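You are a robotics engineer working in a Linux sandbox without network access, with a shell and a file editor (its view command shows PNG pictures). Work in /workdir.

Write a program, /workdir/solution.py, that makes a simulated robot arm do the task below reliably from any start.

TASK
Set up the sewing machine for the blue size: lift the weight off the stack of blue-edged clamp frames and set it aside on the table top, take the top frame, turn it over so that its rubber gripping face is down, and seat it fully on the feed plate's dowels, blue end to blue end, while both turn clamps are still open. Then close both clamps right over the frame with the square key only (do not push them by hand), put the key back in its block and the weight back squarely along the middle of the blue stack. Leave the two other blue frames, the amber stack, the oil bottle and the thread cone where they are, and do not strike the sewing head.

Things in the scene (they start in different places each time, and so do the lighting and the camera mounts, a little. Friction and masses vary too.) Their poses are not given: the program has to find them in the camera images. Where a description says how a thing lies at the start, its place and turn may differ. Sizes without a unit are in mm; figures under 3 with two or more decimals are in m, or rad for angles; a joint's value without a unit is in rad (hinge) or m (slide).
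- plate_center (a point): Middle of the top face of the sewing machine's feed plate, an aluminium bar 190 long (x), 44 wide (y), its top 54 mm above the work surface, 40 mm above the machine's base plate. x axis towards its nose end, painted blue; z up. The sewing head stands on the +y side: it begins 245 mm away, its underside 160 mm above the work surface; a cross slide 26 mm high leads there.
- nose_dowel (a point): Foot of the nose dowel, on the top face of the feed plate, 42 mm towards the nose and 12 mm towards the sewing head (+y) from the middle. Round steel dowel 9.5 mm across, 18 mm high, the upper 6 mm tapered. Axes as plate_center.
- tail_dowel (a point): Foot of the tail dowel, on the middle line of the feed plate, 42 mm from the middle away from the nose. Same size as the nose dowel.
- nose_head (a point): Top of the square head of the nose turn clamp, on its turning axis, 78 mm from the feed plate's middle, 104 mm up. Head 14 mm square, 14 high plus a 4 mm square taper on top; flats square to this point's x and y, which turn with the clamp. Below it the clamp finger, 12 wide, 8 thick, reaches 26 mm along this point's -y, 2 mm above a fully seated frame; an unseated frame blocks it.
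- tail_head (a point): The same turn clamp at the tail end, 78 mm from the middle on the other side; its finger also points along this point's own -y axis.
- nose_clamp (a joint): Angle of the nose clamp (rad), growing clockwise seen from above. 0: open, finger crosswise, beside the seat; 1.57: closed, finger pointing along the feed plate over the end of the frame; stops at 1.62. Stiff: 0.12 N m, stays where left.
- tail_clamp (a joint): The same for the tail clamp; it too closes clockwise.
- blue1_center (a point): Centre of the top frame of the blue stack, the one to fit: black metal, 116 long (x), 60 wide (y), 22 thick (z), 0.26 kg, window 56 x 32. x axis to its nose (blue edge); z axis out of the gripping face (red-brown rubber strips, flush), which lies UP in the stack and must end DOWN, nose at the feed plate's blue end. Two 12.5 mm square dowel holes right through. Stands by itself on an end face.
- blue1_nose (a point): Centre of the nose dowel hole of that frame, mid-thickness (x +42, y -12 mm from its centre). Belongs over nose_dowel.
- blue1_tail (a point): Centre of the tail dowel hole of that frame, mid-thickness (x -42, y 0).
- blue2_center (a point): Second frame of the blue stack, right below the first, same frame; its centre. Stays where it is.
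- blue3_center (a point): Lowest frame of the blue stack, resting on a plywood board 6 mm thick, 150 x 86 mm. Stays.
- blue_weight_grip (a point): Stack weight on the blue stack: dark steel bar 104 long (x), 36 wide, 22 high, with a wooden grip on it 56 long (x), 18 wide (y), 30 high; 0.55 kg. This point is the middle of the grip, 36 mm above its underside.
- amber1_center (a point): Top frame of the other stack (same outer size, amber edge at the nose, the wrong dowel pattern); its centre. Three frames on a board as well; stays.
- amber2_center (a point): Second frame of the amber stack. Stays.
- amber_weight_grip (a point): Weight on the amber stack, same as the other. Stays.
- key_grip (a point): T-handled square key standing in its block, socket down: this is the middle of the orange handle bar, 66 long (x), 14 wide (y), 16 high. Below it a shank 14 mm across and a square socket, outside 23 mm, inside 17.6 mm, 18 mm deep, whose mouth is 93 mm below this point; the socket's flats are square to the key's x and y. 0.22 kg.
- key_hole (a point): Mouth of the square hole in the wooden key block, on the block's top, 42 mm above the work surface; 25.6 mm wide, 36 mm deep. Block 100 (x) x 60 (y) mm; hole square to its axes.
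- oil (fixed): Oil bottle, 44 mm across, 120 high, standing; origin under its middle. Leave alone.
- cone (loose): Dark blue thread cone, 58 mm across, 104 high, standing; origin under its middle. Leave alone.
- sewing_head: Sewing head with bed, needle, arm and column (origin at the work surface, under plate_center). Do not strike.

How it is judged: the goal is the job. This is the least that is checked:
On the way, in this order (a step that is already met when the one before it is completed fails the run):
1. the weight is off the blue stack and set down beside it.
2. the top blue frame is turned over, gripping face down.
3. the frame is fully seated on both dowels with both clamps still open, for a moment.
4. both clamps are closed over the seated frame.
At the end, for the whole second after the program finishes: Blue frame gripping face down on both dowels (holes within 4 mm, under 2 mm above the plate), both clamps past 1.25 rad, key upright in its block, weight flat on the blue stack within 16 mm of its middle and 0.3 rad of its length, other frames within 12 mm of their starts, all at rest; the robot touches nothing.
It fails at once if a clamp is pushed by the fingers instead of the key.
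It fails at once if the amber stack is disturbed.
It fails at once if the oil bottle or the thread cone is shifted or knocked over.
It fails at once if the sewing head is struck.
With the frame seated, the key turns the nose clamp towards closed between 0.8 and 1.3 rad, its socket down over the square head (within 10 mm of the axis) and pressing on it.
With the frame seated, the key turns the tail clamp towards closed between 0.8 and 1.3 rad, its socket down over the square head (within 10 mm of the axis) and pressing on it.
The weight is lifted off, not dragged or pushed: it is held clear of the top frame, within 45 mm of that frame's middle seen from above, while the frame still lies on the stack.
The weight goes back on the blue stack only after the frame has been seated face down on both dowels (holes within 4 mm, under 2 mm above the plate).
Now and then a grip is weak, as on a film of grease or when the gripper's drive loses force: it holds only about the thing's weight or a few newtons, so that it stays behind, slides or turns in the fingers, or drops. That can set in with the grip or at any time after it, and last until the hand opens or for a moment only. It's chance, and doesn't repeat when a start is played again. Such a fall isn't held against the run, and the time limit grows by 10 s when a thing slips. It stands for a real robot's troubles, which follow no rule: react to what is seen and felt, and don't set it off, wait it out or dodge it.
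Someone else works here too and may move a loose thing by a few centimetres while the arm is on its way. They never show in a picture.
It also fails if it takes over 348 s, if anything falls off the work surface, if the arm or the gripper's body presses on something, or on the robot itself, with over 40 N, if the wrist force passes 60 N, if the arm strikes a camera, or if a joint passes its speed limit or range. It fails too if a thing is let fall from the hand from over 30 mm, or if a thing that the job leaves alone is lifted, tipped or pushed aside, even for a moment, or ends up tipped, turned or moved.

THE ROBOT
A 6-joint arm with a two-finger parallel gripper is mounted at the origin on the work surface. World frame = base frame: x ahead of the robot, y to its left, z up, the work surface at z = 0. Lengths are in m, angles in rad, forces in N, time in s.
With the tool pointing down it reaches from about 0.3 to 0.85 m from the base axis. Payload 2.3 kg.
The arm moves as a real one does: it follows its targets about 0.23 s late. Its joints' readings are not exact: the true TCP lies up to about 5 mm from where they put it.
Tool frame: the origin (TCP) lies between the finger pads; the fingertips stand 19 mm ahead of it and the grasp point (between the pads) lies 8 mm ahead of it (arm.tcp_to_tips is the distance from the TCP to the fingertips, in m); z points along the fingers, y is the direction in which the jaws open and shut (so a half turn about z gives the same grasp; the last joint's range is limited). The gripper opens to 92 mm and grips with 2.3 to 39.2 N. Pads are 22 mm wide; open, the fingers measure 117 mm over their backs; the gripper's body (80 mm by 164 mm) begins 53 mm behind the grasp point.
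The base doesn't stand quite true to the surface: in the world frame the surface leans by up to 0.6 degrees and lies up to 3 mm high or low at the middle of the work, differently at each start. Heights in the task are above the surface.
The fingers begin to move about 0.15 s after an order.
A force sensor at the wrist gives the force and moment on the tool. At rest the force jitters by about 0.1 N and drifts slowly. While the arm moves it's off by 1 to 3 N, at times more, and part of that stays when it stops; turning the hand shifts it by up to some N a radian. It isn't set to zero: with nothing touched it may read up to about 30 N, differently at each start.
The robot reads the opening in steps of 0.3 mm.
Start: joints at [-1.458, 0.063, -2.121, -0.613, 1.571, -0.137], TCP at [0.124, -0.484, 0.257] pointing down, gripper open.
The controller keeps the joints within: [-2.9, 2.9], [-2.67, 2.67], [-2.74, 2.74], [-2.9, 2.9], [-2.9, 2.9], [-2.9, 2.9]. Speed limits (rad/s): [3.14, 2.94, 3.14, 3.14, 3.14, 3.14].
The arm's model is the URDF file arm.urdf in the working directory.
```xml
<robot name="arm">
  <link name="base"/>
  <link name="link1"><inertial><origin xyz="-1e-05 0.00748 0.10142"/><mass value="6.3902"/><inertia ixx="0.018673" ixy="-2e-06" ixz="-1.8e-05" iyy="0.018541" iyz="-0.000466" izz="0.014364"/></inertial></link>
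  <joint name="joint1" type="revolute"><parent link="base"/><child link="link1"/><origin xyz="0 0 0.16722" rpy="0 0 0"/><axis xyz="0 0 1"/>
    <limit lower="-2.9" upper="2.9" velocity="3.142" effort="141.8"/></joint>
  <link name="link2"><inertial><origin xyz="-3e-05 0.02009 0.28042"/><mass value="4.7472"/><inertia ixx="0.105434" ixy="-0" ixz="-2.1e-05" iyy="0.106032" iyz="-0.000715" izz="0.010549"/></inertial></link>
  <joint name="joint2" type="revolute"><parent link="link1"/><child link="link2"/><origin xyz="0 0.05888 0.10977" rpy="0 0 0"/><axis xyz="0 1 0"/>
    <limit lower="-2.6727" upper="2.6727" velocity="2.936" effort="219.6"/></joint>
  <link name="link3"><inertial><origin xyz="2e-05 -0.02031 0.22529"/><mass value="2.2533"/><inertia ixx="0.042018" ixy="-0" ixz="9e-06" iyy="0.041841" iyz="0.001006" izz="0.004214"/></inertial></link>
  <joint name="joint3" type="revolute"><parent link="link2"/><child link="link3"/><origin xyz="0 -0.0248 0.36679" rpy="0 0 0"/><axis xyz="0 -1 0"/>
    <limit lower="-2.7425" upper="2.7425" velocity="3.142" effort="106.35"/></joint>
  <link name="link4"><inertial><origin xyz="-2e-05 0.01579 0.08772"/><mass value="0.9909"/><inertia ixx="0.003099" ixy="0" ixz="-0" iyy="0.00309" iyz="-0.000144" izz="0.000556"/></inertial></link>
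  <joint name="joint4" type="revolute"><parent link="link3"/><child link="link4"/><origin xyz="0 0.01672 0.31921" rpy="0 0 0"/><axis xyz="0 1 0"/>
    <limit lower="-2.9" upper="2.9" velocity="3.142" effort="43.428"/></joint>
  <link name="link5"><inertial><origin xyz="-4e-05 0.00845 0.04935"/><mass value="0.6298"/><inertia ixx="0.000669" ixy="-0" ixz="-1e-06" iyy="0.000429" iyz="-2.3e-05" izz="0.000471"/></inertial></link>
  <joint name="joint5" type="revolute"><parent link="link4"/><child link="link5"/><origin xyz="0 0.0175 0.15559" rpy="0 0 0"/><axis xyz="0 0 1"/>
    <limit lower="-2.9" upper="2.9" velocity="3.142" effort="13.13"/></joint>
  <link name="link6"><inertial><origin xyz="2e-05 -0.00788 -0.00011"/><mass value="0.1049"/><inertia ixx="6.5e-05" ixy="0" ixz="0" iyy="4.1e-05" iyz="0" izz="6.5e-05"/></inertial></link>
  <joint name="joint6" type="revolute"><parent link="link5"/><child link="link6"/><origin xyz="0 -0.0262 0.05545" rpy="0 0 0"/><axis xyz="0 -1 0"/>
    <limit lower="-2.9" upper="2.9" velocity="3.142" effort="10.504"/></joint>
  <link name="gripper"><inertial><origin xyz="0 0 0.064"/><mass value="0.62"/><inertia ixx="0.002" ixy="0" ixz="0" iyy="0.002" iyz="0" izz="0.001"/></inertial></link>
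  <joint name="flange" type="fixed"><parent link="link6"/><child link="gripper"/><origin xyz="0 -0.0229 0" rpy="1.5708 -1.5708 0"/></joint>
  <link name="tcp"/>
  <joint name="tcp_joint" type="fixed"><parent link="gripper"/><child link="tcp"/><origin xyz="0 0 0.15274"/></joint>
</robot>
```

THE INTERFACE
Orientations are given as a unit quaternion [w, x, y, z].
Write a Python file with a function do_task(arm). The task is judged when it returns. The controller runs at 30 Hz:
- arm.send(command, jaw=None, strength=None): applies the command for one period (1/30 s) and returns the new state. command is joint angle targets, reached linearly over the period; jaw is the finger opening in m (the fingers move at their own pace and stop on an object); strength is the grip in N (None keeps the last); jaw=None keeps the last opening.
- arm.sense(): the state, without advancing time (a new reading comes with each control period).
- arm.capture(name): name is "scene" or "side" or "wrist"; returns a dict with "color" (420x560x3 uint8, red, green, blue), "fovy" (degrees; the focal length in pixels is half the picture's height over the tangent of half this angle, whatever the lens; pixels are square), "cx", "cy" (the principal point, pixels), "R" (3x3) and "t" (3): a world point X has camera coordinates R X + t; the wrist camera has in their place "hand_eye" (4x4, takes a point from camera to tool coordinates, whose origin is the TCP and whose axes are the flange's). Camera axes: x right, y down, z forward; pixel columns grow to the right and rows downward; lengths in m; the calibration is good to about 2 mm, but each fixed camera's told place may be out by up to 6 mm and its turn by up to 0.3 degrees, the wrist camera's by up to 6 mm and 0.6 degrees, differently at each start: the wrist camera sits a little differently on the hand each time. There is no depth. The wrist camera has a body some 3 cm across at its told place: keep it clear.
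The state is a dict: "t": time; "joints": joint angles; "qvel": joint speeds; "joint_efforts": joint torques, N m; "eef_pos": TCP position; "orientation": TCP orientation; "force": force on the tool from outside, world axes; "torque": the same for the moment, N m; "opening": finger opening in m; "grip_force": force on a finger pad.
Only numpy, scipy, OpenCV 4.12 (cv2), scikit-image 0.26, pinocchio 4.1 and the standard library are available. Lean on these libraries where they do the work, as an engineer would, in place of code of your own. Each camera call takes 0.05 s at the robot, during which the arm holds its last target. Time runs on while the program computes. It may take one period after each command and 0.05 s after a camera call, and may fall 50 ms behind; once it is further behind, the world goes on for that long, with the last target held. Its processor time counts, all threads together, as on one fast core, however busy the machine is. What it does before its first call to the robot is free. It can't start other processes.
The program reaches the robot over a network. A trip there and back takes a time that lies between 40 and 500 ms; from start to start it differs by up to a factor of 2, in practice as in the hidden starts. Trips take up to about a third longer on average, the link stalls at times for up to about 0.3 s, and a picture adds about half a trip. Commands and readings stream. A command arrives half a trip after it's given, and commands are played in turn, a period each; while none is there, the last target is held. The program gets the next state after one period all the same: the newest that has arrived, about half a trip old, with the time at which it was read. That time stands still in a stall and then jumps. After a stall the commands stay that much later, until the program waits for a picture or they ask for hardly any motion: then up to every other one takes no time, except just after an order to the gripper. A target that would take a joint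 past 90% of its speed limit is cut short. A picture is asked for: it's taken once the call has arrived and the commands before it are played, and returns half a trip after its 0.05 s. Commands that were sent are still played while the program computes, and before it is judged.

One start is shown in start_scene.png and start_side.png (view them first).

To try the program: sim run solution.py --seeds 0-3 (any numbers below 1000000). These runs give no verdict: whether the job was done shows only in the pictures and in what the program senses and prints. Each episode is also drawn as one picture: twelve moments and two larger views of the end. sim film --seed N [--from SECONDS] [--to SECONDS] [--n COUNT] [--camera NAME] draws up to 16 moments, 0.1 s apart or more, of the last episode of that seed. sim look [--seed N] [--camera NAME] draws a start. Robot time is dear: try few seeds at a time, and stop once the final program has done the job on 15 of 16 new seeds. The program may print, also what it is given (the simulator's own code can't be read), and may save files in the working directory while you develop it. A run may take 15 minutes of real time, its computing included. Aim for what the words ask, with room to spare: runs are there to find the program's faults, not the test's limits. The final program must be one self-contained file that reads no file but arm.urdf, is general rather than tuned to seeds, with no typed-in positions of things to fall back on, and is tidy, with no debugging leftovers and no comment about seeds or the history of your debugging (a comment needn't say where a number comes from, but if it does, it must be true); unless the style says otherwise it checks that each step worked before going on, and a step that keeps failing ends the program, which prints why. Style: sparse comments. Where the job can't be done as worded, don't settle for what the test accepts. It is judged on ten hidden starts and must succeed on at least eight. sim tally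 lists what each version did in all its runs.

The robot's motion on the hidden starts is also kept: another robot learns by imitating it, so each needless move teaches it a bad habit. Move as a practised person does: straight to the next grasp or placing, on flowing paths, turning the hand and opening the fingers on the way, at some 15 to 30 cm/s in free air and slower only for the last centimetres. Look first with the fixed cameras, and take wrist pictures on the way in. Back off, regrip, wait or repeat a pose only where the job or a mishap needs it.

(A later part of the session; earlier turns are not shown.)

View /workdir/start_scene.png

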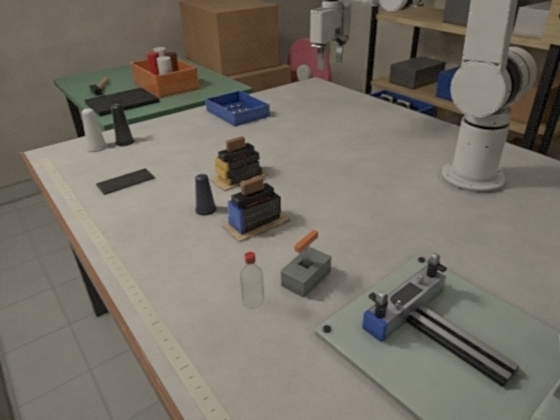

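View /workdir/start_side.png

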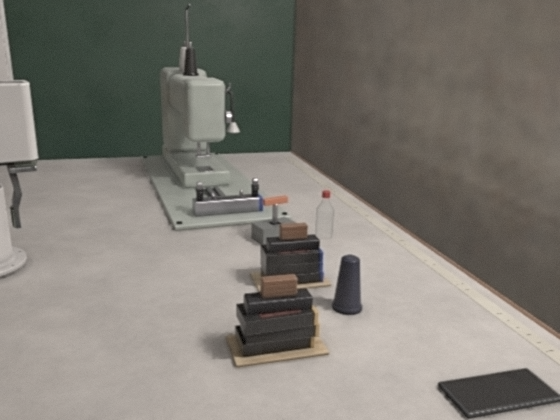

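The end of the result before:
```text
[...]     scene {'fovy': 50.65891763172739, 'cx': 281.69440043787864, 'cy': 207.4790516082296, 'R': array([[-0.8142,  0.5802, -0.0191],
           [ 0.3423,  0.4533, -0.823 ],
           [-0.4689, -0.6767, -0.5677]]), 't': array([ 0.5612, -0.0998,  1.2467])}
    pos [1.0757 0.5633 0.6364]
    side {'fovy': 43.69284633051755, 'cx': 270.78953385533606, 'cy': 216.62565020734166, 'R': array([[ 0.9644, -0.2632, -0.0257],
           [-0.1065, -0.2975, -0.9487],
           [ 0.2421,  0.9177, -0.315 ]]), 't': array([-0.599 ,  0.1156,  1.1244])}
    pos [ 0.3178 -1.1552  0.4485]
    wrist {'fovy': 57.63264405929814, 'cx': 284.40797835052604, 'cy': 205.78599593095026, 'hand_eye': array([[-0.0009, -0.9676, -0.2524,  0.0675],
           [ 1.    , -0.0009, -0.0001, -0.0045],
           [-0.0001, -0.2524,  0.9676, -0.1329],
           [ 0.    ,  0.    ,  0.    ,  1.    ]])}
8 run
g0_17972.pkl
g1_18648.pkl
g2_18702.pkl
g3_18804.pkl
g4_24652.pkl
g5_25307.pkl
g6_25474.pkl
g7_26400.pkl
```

```bash
cd /workdir; cat > dev/m.py <<'E'
import pickle,glob,cv2,numpy as np
fs=sorted(glob.glob('data/g*.pkl'))
D=[pickle.load(open(f,'rb')) for f in fs]
for d in D: print(-d['scene']['R'].T@d['scene']['t'])
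for n in('scene','side'):
    im=[d[n]['color'] for d in D]
    cv2.imwrite(f'pics/m_{n}.png',np.vstack([np.hstack(im[i:i+3]) for i in (0,3,5)])[...,::-1])
# ortho
out=[]
for d in D:
    c=d['scene'];f=210/np.tan(np.radians(c['fovy'])/2);K=np.array([[f,0,c['cx']],[0,f,c['cy']],[0,0,1]])
    ys,xs=np.meshgrid(np.linspace(.6,-.6,480),np.linspace(.95,.05,360))
    P=np.stack([xs,ys,0*xs+.0],-1)@c['R'].T+c['t'];p=P@K.T;p=(p[...,:2]/p[...,2:]).astype('f4')
    o=cv2.remap(c['color'],p[...,0],p[...,1],1)
    for x in np.arange(.1,.95,.1): cv2.line(o,(0,int((.95-x)*400)),(479,int((.95-x)*400)),(255,255,0),1) if abs(x-.5)<.01 else cv2.line(o,(0,int((.95-x)*400)),(8,int((.95-x)*400)),(255,255,0),1)
    cv2.line(o,(240,0),(240,359),(255,255,0))
    out.append(o)
cv2.imwrite('pics/o.png',np.vstack([np.hstack(out[i:i+3]) for i in (0,3,5)])[...,::-1])
E
python dev/m.py
```

View /workdir/pics/m_scene.png

View /workdir/pics/m_side.png

View /workdir/pics/o.png

```text
[1.10254585 0.58718945 0.65725429]
[1.09236287 0.56450348 0.62375491]
[1.09641806 0.57440486 0.65793893]
[1.0845111  0.58184036 0.67286215]
[1.10433358 0.60252708 0.6521423 ]
[1.09084348 0.56774532 0.6570975 ]
[1.09075699 0.57862874 0.65928236]
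[1.07567339 0.56325811 0.6363597 ]
```

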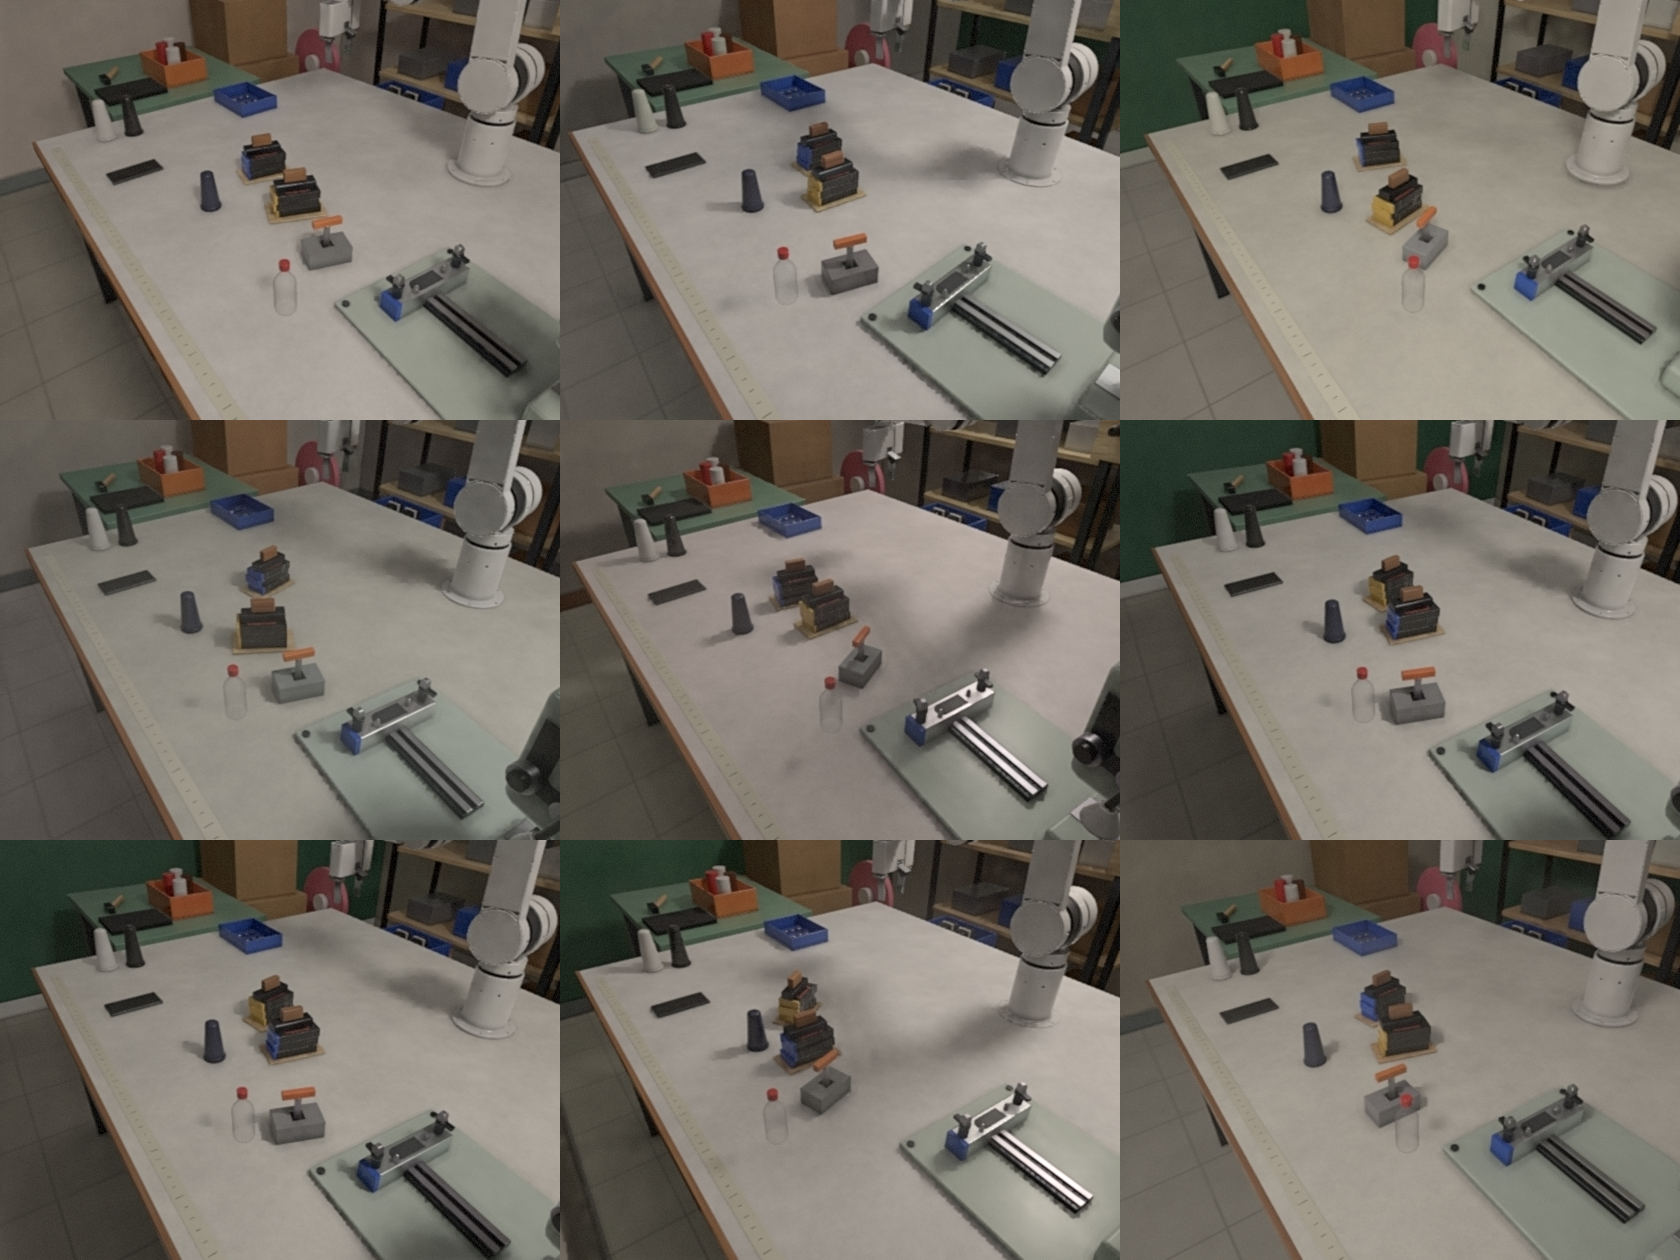

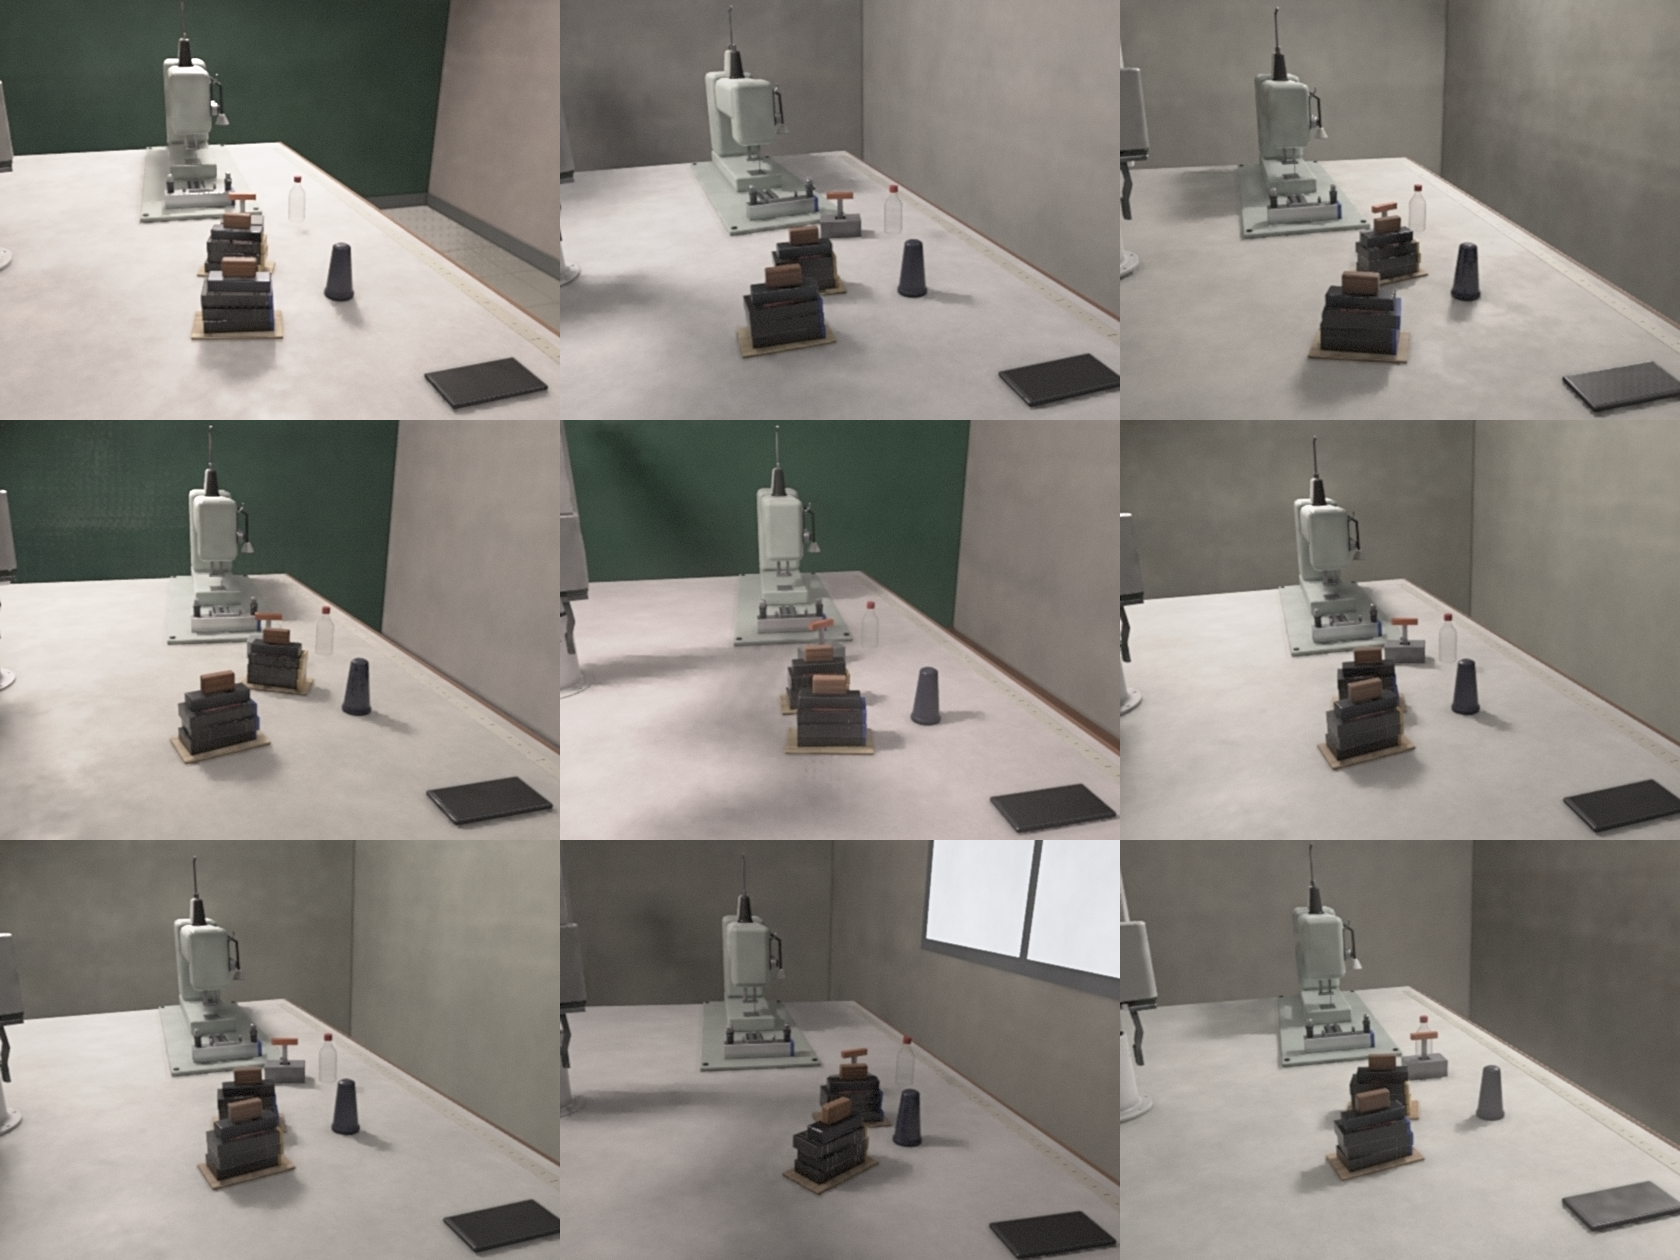

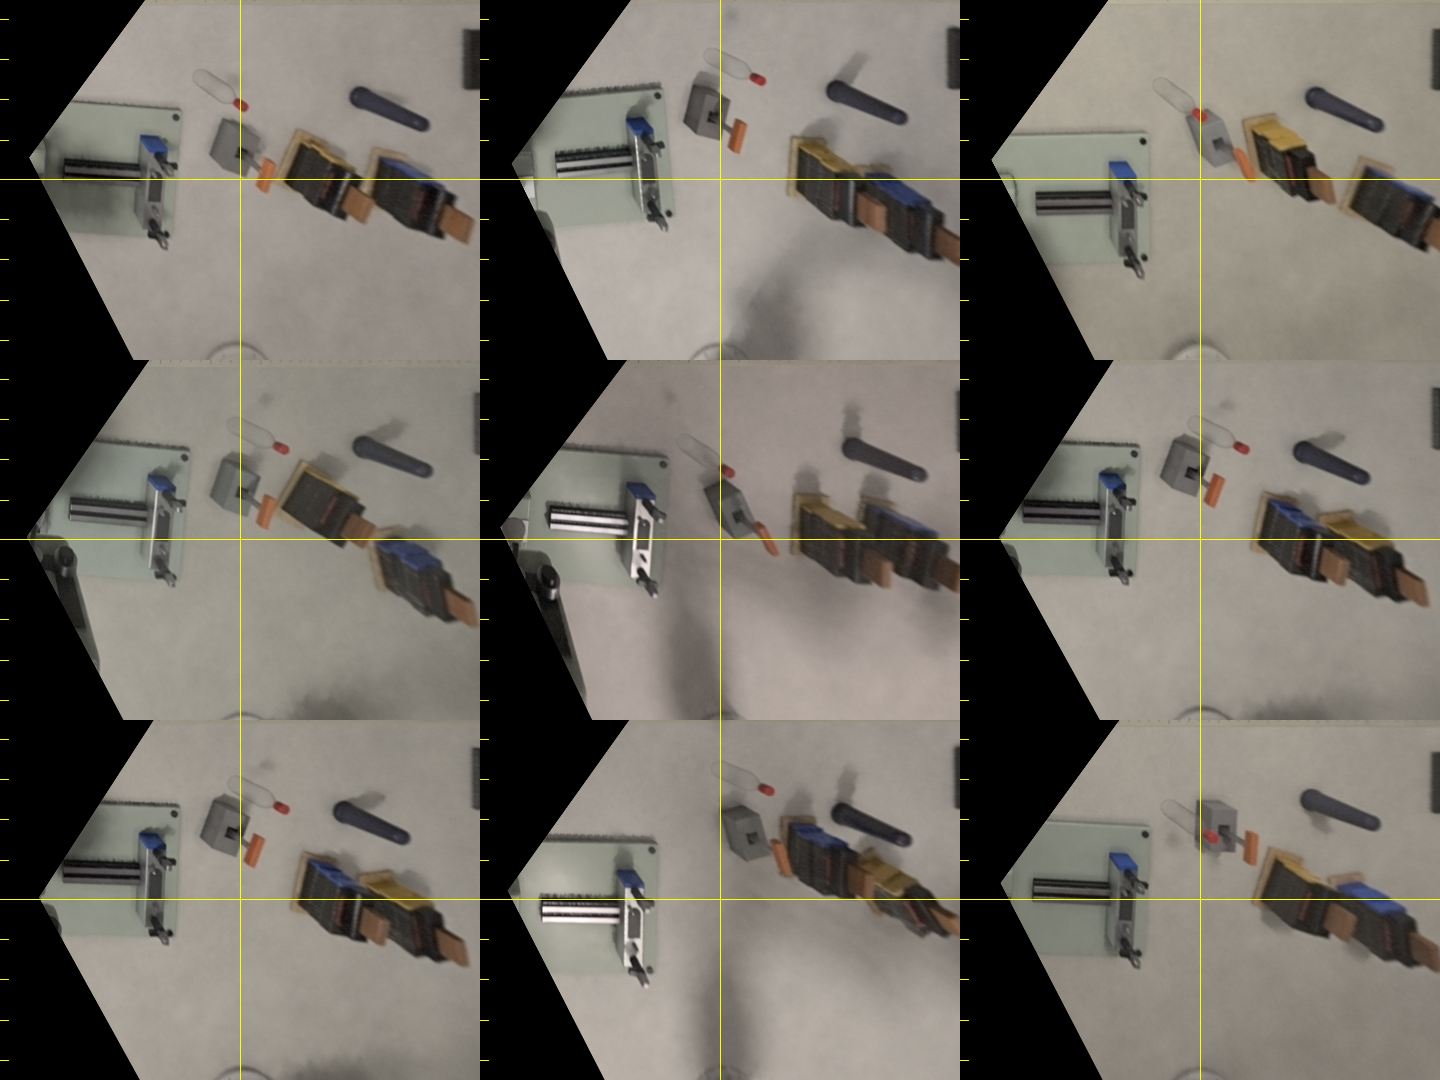

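```bash
cd /workdir; cat > dev/tour.py <<'E'
import pickle, numpy as np, os, time, pinocchio as pin, cv2
from scipy.spatial.transform import Rotation as Ro
M=pin.buildModelFromUrdf('arm.urdf');Dt=M.createData();F=M.getFrameId('tcp')
def fk(q):
    pin.framesForwardKinematics(M,Dt,q);return Dt.oMf[F].homogeneous.copy()
def ik(T,q):
    q=q.copy()
    for _ in range(60):
        C=fk(q);e=np.r_[T[:3,3]-C[:3,3],pin.log3(T[:3,:3]@C[:3,:3].T)]
        if np.linalg.norm(e)<1e-6:break
        J=pin.computeFrameJacobian(M,Dt,q,F,pin.LOCAL_WORLD_ALIGNED)
        d=np.linalg.solve(J.T@J+1e-6*np.eye(6),J.T@e);q+=d*min(1,.3/abs(d).max())
    return q
def pose(p,yaw,lean=0):
    T=np.eye(4);T[:3,:3]=Ro.from_euler('ZYX',[yaw,lean,np.pi]).as_matrix();T[:3,3]=p;return T
def back(c,uv,z):
    f=210/np.tan(np.radians(c['fovy'])/2);o=-c['R'].T@c['t'];d=c['R'].T@np.array([(uv[0]-c['cx'])/f,(uv[1]-c['cy'])/f,1]);return o+d*(z-o[2])/d[2]
def do_task(arm):
    s=arm.sense();q=s['joints'].copy();log=[];shots=[]
    d={n:arm.capture(n) for n in ("scene","side","wrist")};d['state']=s
    c=d['scene'];h=cv2.cvtColor(c['color'],cv2.COLOR_RGB2HSV)
    def blobs(m,z):
        n,l,st,ce=cv2.connectedComponentsWithStats(m.astype('u1'));return [(st[i,4],back(c,ce[i],z)) for i in range(1,n) if st[i,4]>25]
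    B=blobs((abs(h[...,0].astype(int)-112)<10)&(h[...,1]>110)&(h[...,2]>50),.04)
    plate=max([b for b in B if b[1][1]>.1 and b[1][0]>.3],key=lambda b:b[0])[1]-[.095,0,0]
    stack=max([b for b in B if -.55<b[1][1]<0 and .35<b[1][0]<.75],key=lambda b:b[0])[1]-[.058,0,0]
    O=blobs((abs(h[...,0].astype(int)-10)<6)&(h[...,1]>150)&(h[...,2]>100),.1)
    key=max([b for b in O if -.1<b[1][1]<.2 and .35<b[1][0]<.75],key=lambda b:b[0])[1]
    print(plate,stack,key)
    def go(T,jaw=None):
        nonlocal q
        q1=ik(T,q);n=int(30*max(.8,np.linalg.norm(fk(q)[:3,3]-T[:3,3])/.2,abs(q1-q).max()/.8))
        for i in range(1,n+12):
            u=min(1,i/n);cmd=q+(q1-q)*(10*u**3-15*u**4+6*u**5);log.append((cmd,arm.send(cmd,jaw)))
        q=q1;im=arm.capture('wrist');im['state']=arm.sense();shots.append(im)
    for p,z0 in((stack,.124),(key,.107),(plate,.104)):
        go(pose([p[0]-.03,p[1],z0+.11],0))
        go(pose([p[0],p[1],z0+.035],0))
        go(pose([p[0]+.04,p[1],z0+.08],0,.35))
        go(pose([p[0],p[1],z0+.08],1.2))
    go(pose([plate[0]+.07,plate[1],.16],0),.014)
    go(pose([plate[0]-.08,plate[1],.16],0),.06)
    go(pose([.36,-.1,.15],0),.0)
    d['shots']=shots;d['log']=log
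    pickle.dump(d,open(f'/workdir/data/t_{int(c["t"][0]*1e4)}.pkl','wb'))
E
sim run dev/tour.py --seeds 0-2; ls data
cat > dev/m2.py <<'E'
import pickle,glob,cv2,numpy as np
for f in glob.glob('data/t_*'):
    d=pickle.load(open(f,'rb'));im=[s['color'] for s in d['shots']]
    cv2.imwrite('pics/'+f[5:-4]+'.png',np.vstack([np.hstack(im[i:i+3]) for i in range(0,15,3)])[...,::-1])
E
python dev/m2.py
```

```text
seed 0: stopped at 1.60 s: the program stopped with an error, or used up its computing time (1.6 s)
  peaks (forces smoothed over 0.04 s; joint_speed as a share of its limit): {'wrist_N': 0.02, 'joint_speed': 0.0}
  printed:
    Traceback (most recent call last):
      File "/workdir/dev/tour.py", line 26, in do_task
        stack=max([b for b in B if -.55<b[1][1]<0 and .35<b[1][0]<.75],key=lambda b:b[0])[1]-[.058,0,0]
              ~~~^^^^^^^^^^^^^^^^^^^^^^^^^^^^^^^^^^^^^^^^^^^^^^^^^^^^^^^^^^^^^^^^^^^^^^^^
    ValueError: max() iterable argument is empty
seed 1: ran (37.33 s)
  peaks (forces smoothed over 0.04 s; joint_speed as a share of its limit): {'wrist_N': 0.72, 'joint_speed': 0.46}
  printed:
    [0.56809463 0.22432731 0.04      ] [ 0.46238229 -0.37108401  0.04      ] [0.68657424 0.05720311 0.1       ]
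seed 2: stopped at 1.58 s: the program stopped with an error, or used up its computing time (1.58 s)
  peaks (forces smoothed over 0.04 s; joint_speed as a share of its limit): {'wrist_N': 0.02, 'joint_speed': 0.0}
  printed:
    Traceback (most recent call last):
      File "/workdir/dev/tour.py", line 26, in do_task
        stack=max([b for b in B if -.55<b[1][1]<0 and .35<b[1][0]<.75],key=lambda b:b[0])[1]-[.058,0,0]
              ~~~^^^^^^^^^^^^^^^^^^^^^^^^^^^^^^^^^^^^^^^^^^^^^^^^^^^^^^^^^^^^^^^^^^^^^^^^
    ValueError: max() iterable argument is empty
seed 1 drawn, picture: /workdir/pics/film_11_1.png
3 run
g0_17972.pkl
g1_18648.pkl
g2_18702.pkl
g3_18804.pkl
g4_24652.pkl
g5_25307.pkl
g6_25474.pkl
g7_26400.pkl
t_5338.pkl
```

View /workdir/pics/t_5338.png

```bash
cd /workdir; cat > dev/m3.py <<'E'
import pickle,glob,cv2,numpy as np
D=[pickle.load(open(f,'rb')) for f in sorted(glob.glob('data/g*.pkl'))]
im=[cv2.resize(D[i]['scene']['color'][110:350,180:500],None,fx=3,fy=3,interpolation=cv2.INTER_CUBIC) for i in (0,2,4,6)]
cv2.imwrite('pics/z.png',np.vstack([np.hstack(im[:2]),np.hstack(im[2:])])[...,::-1])
E
python dev/m3.py
```

View /workdir/pics/z.png

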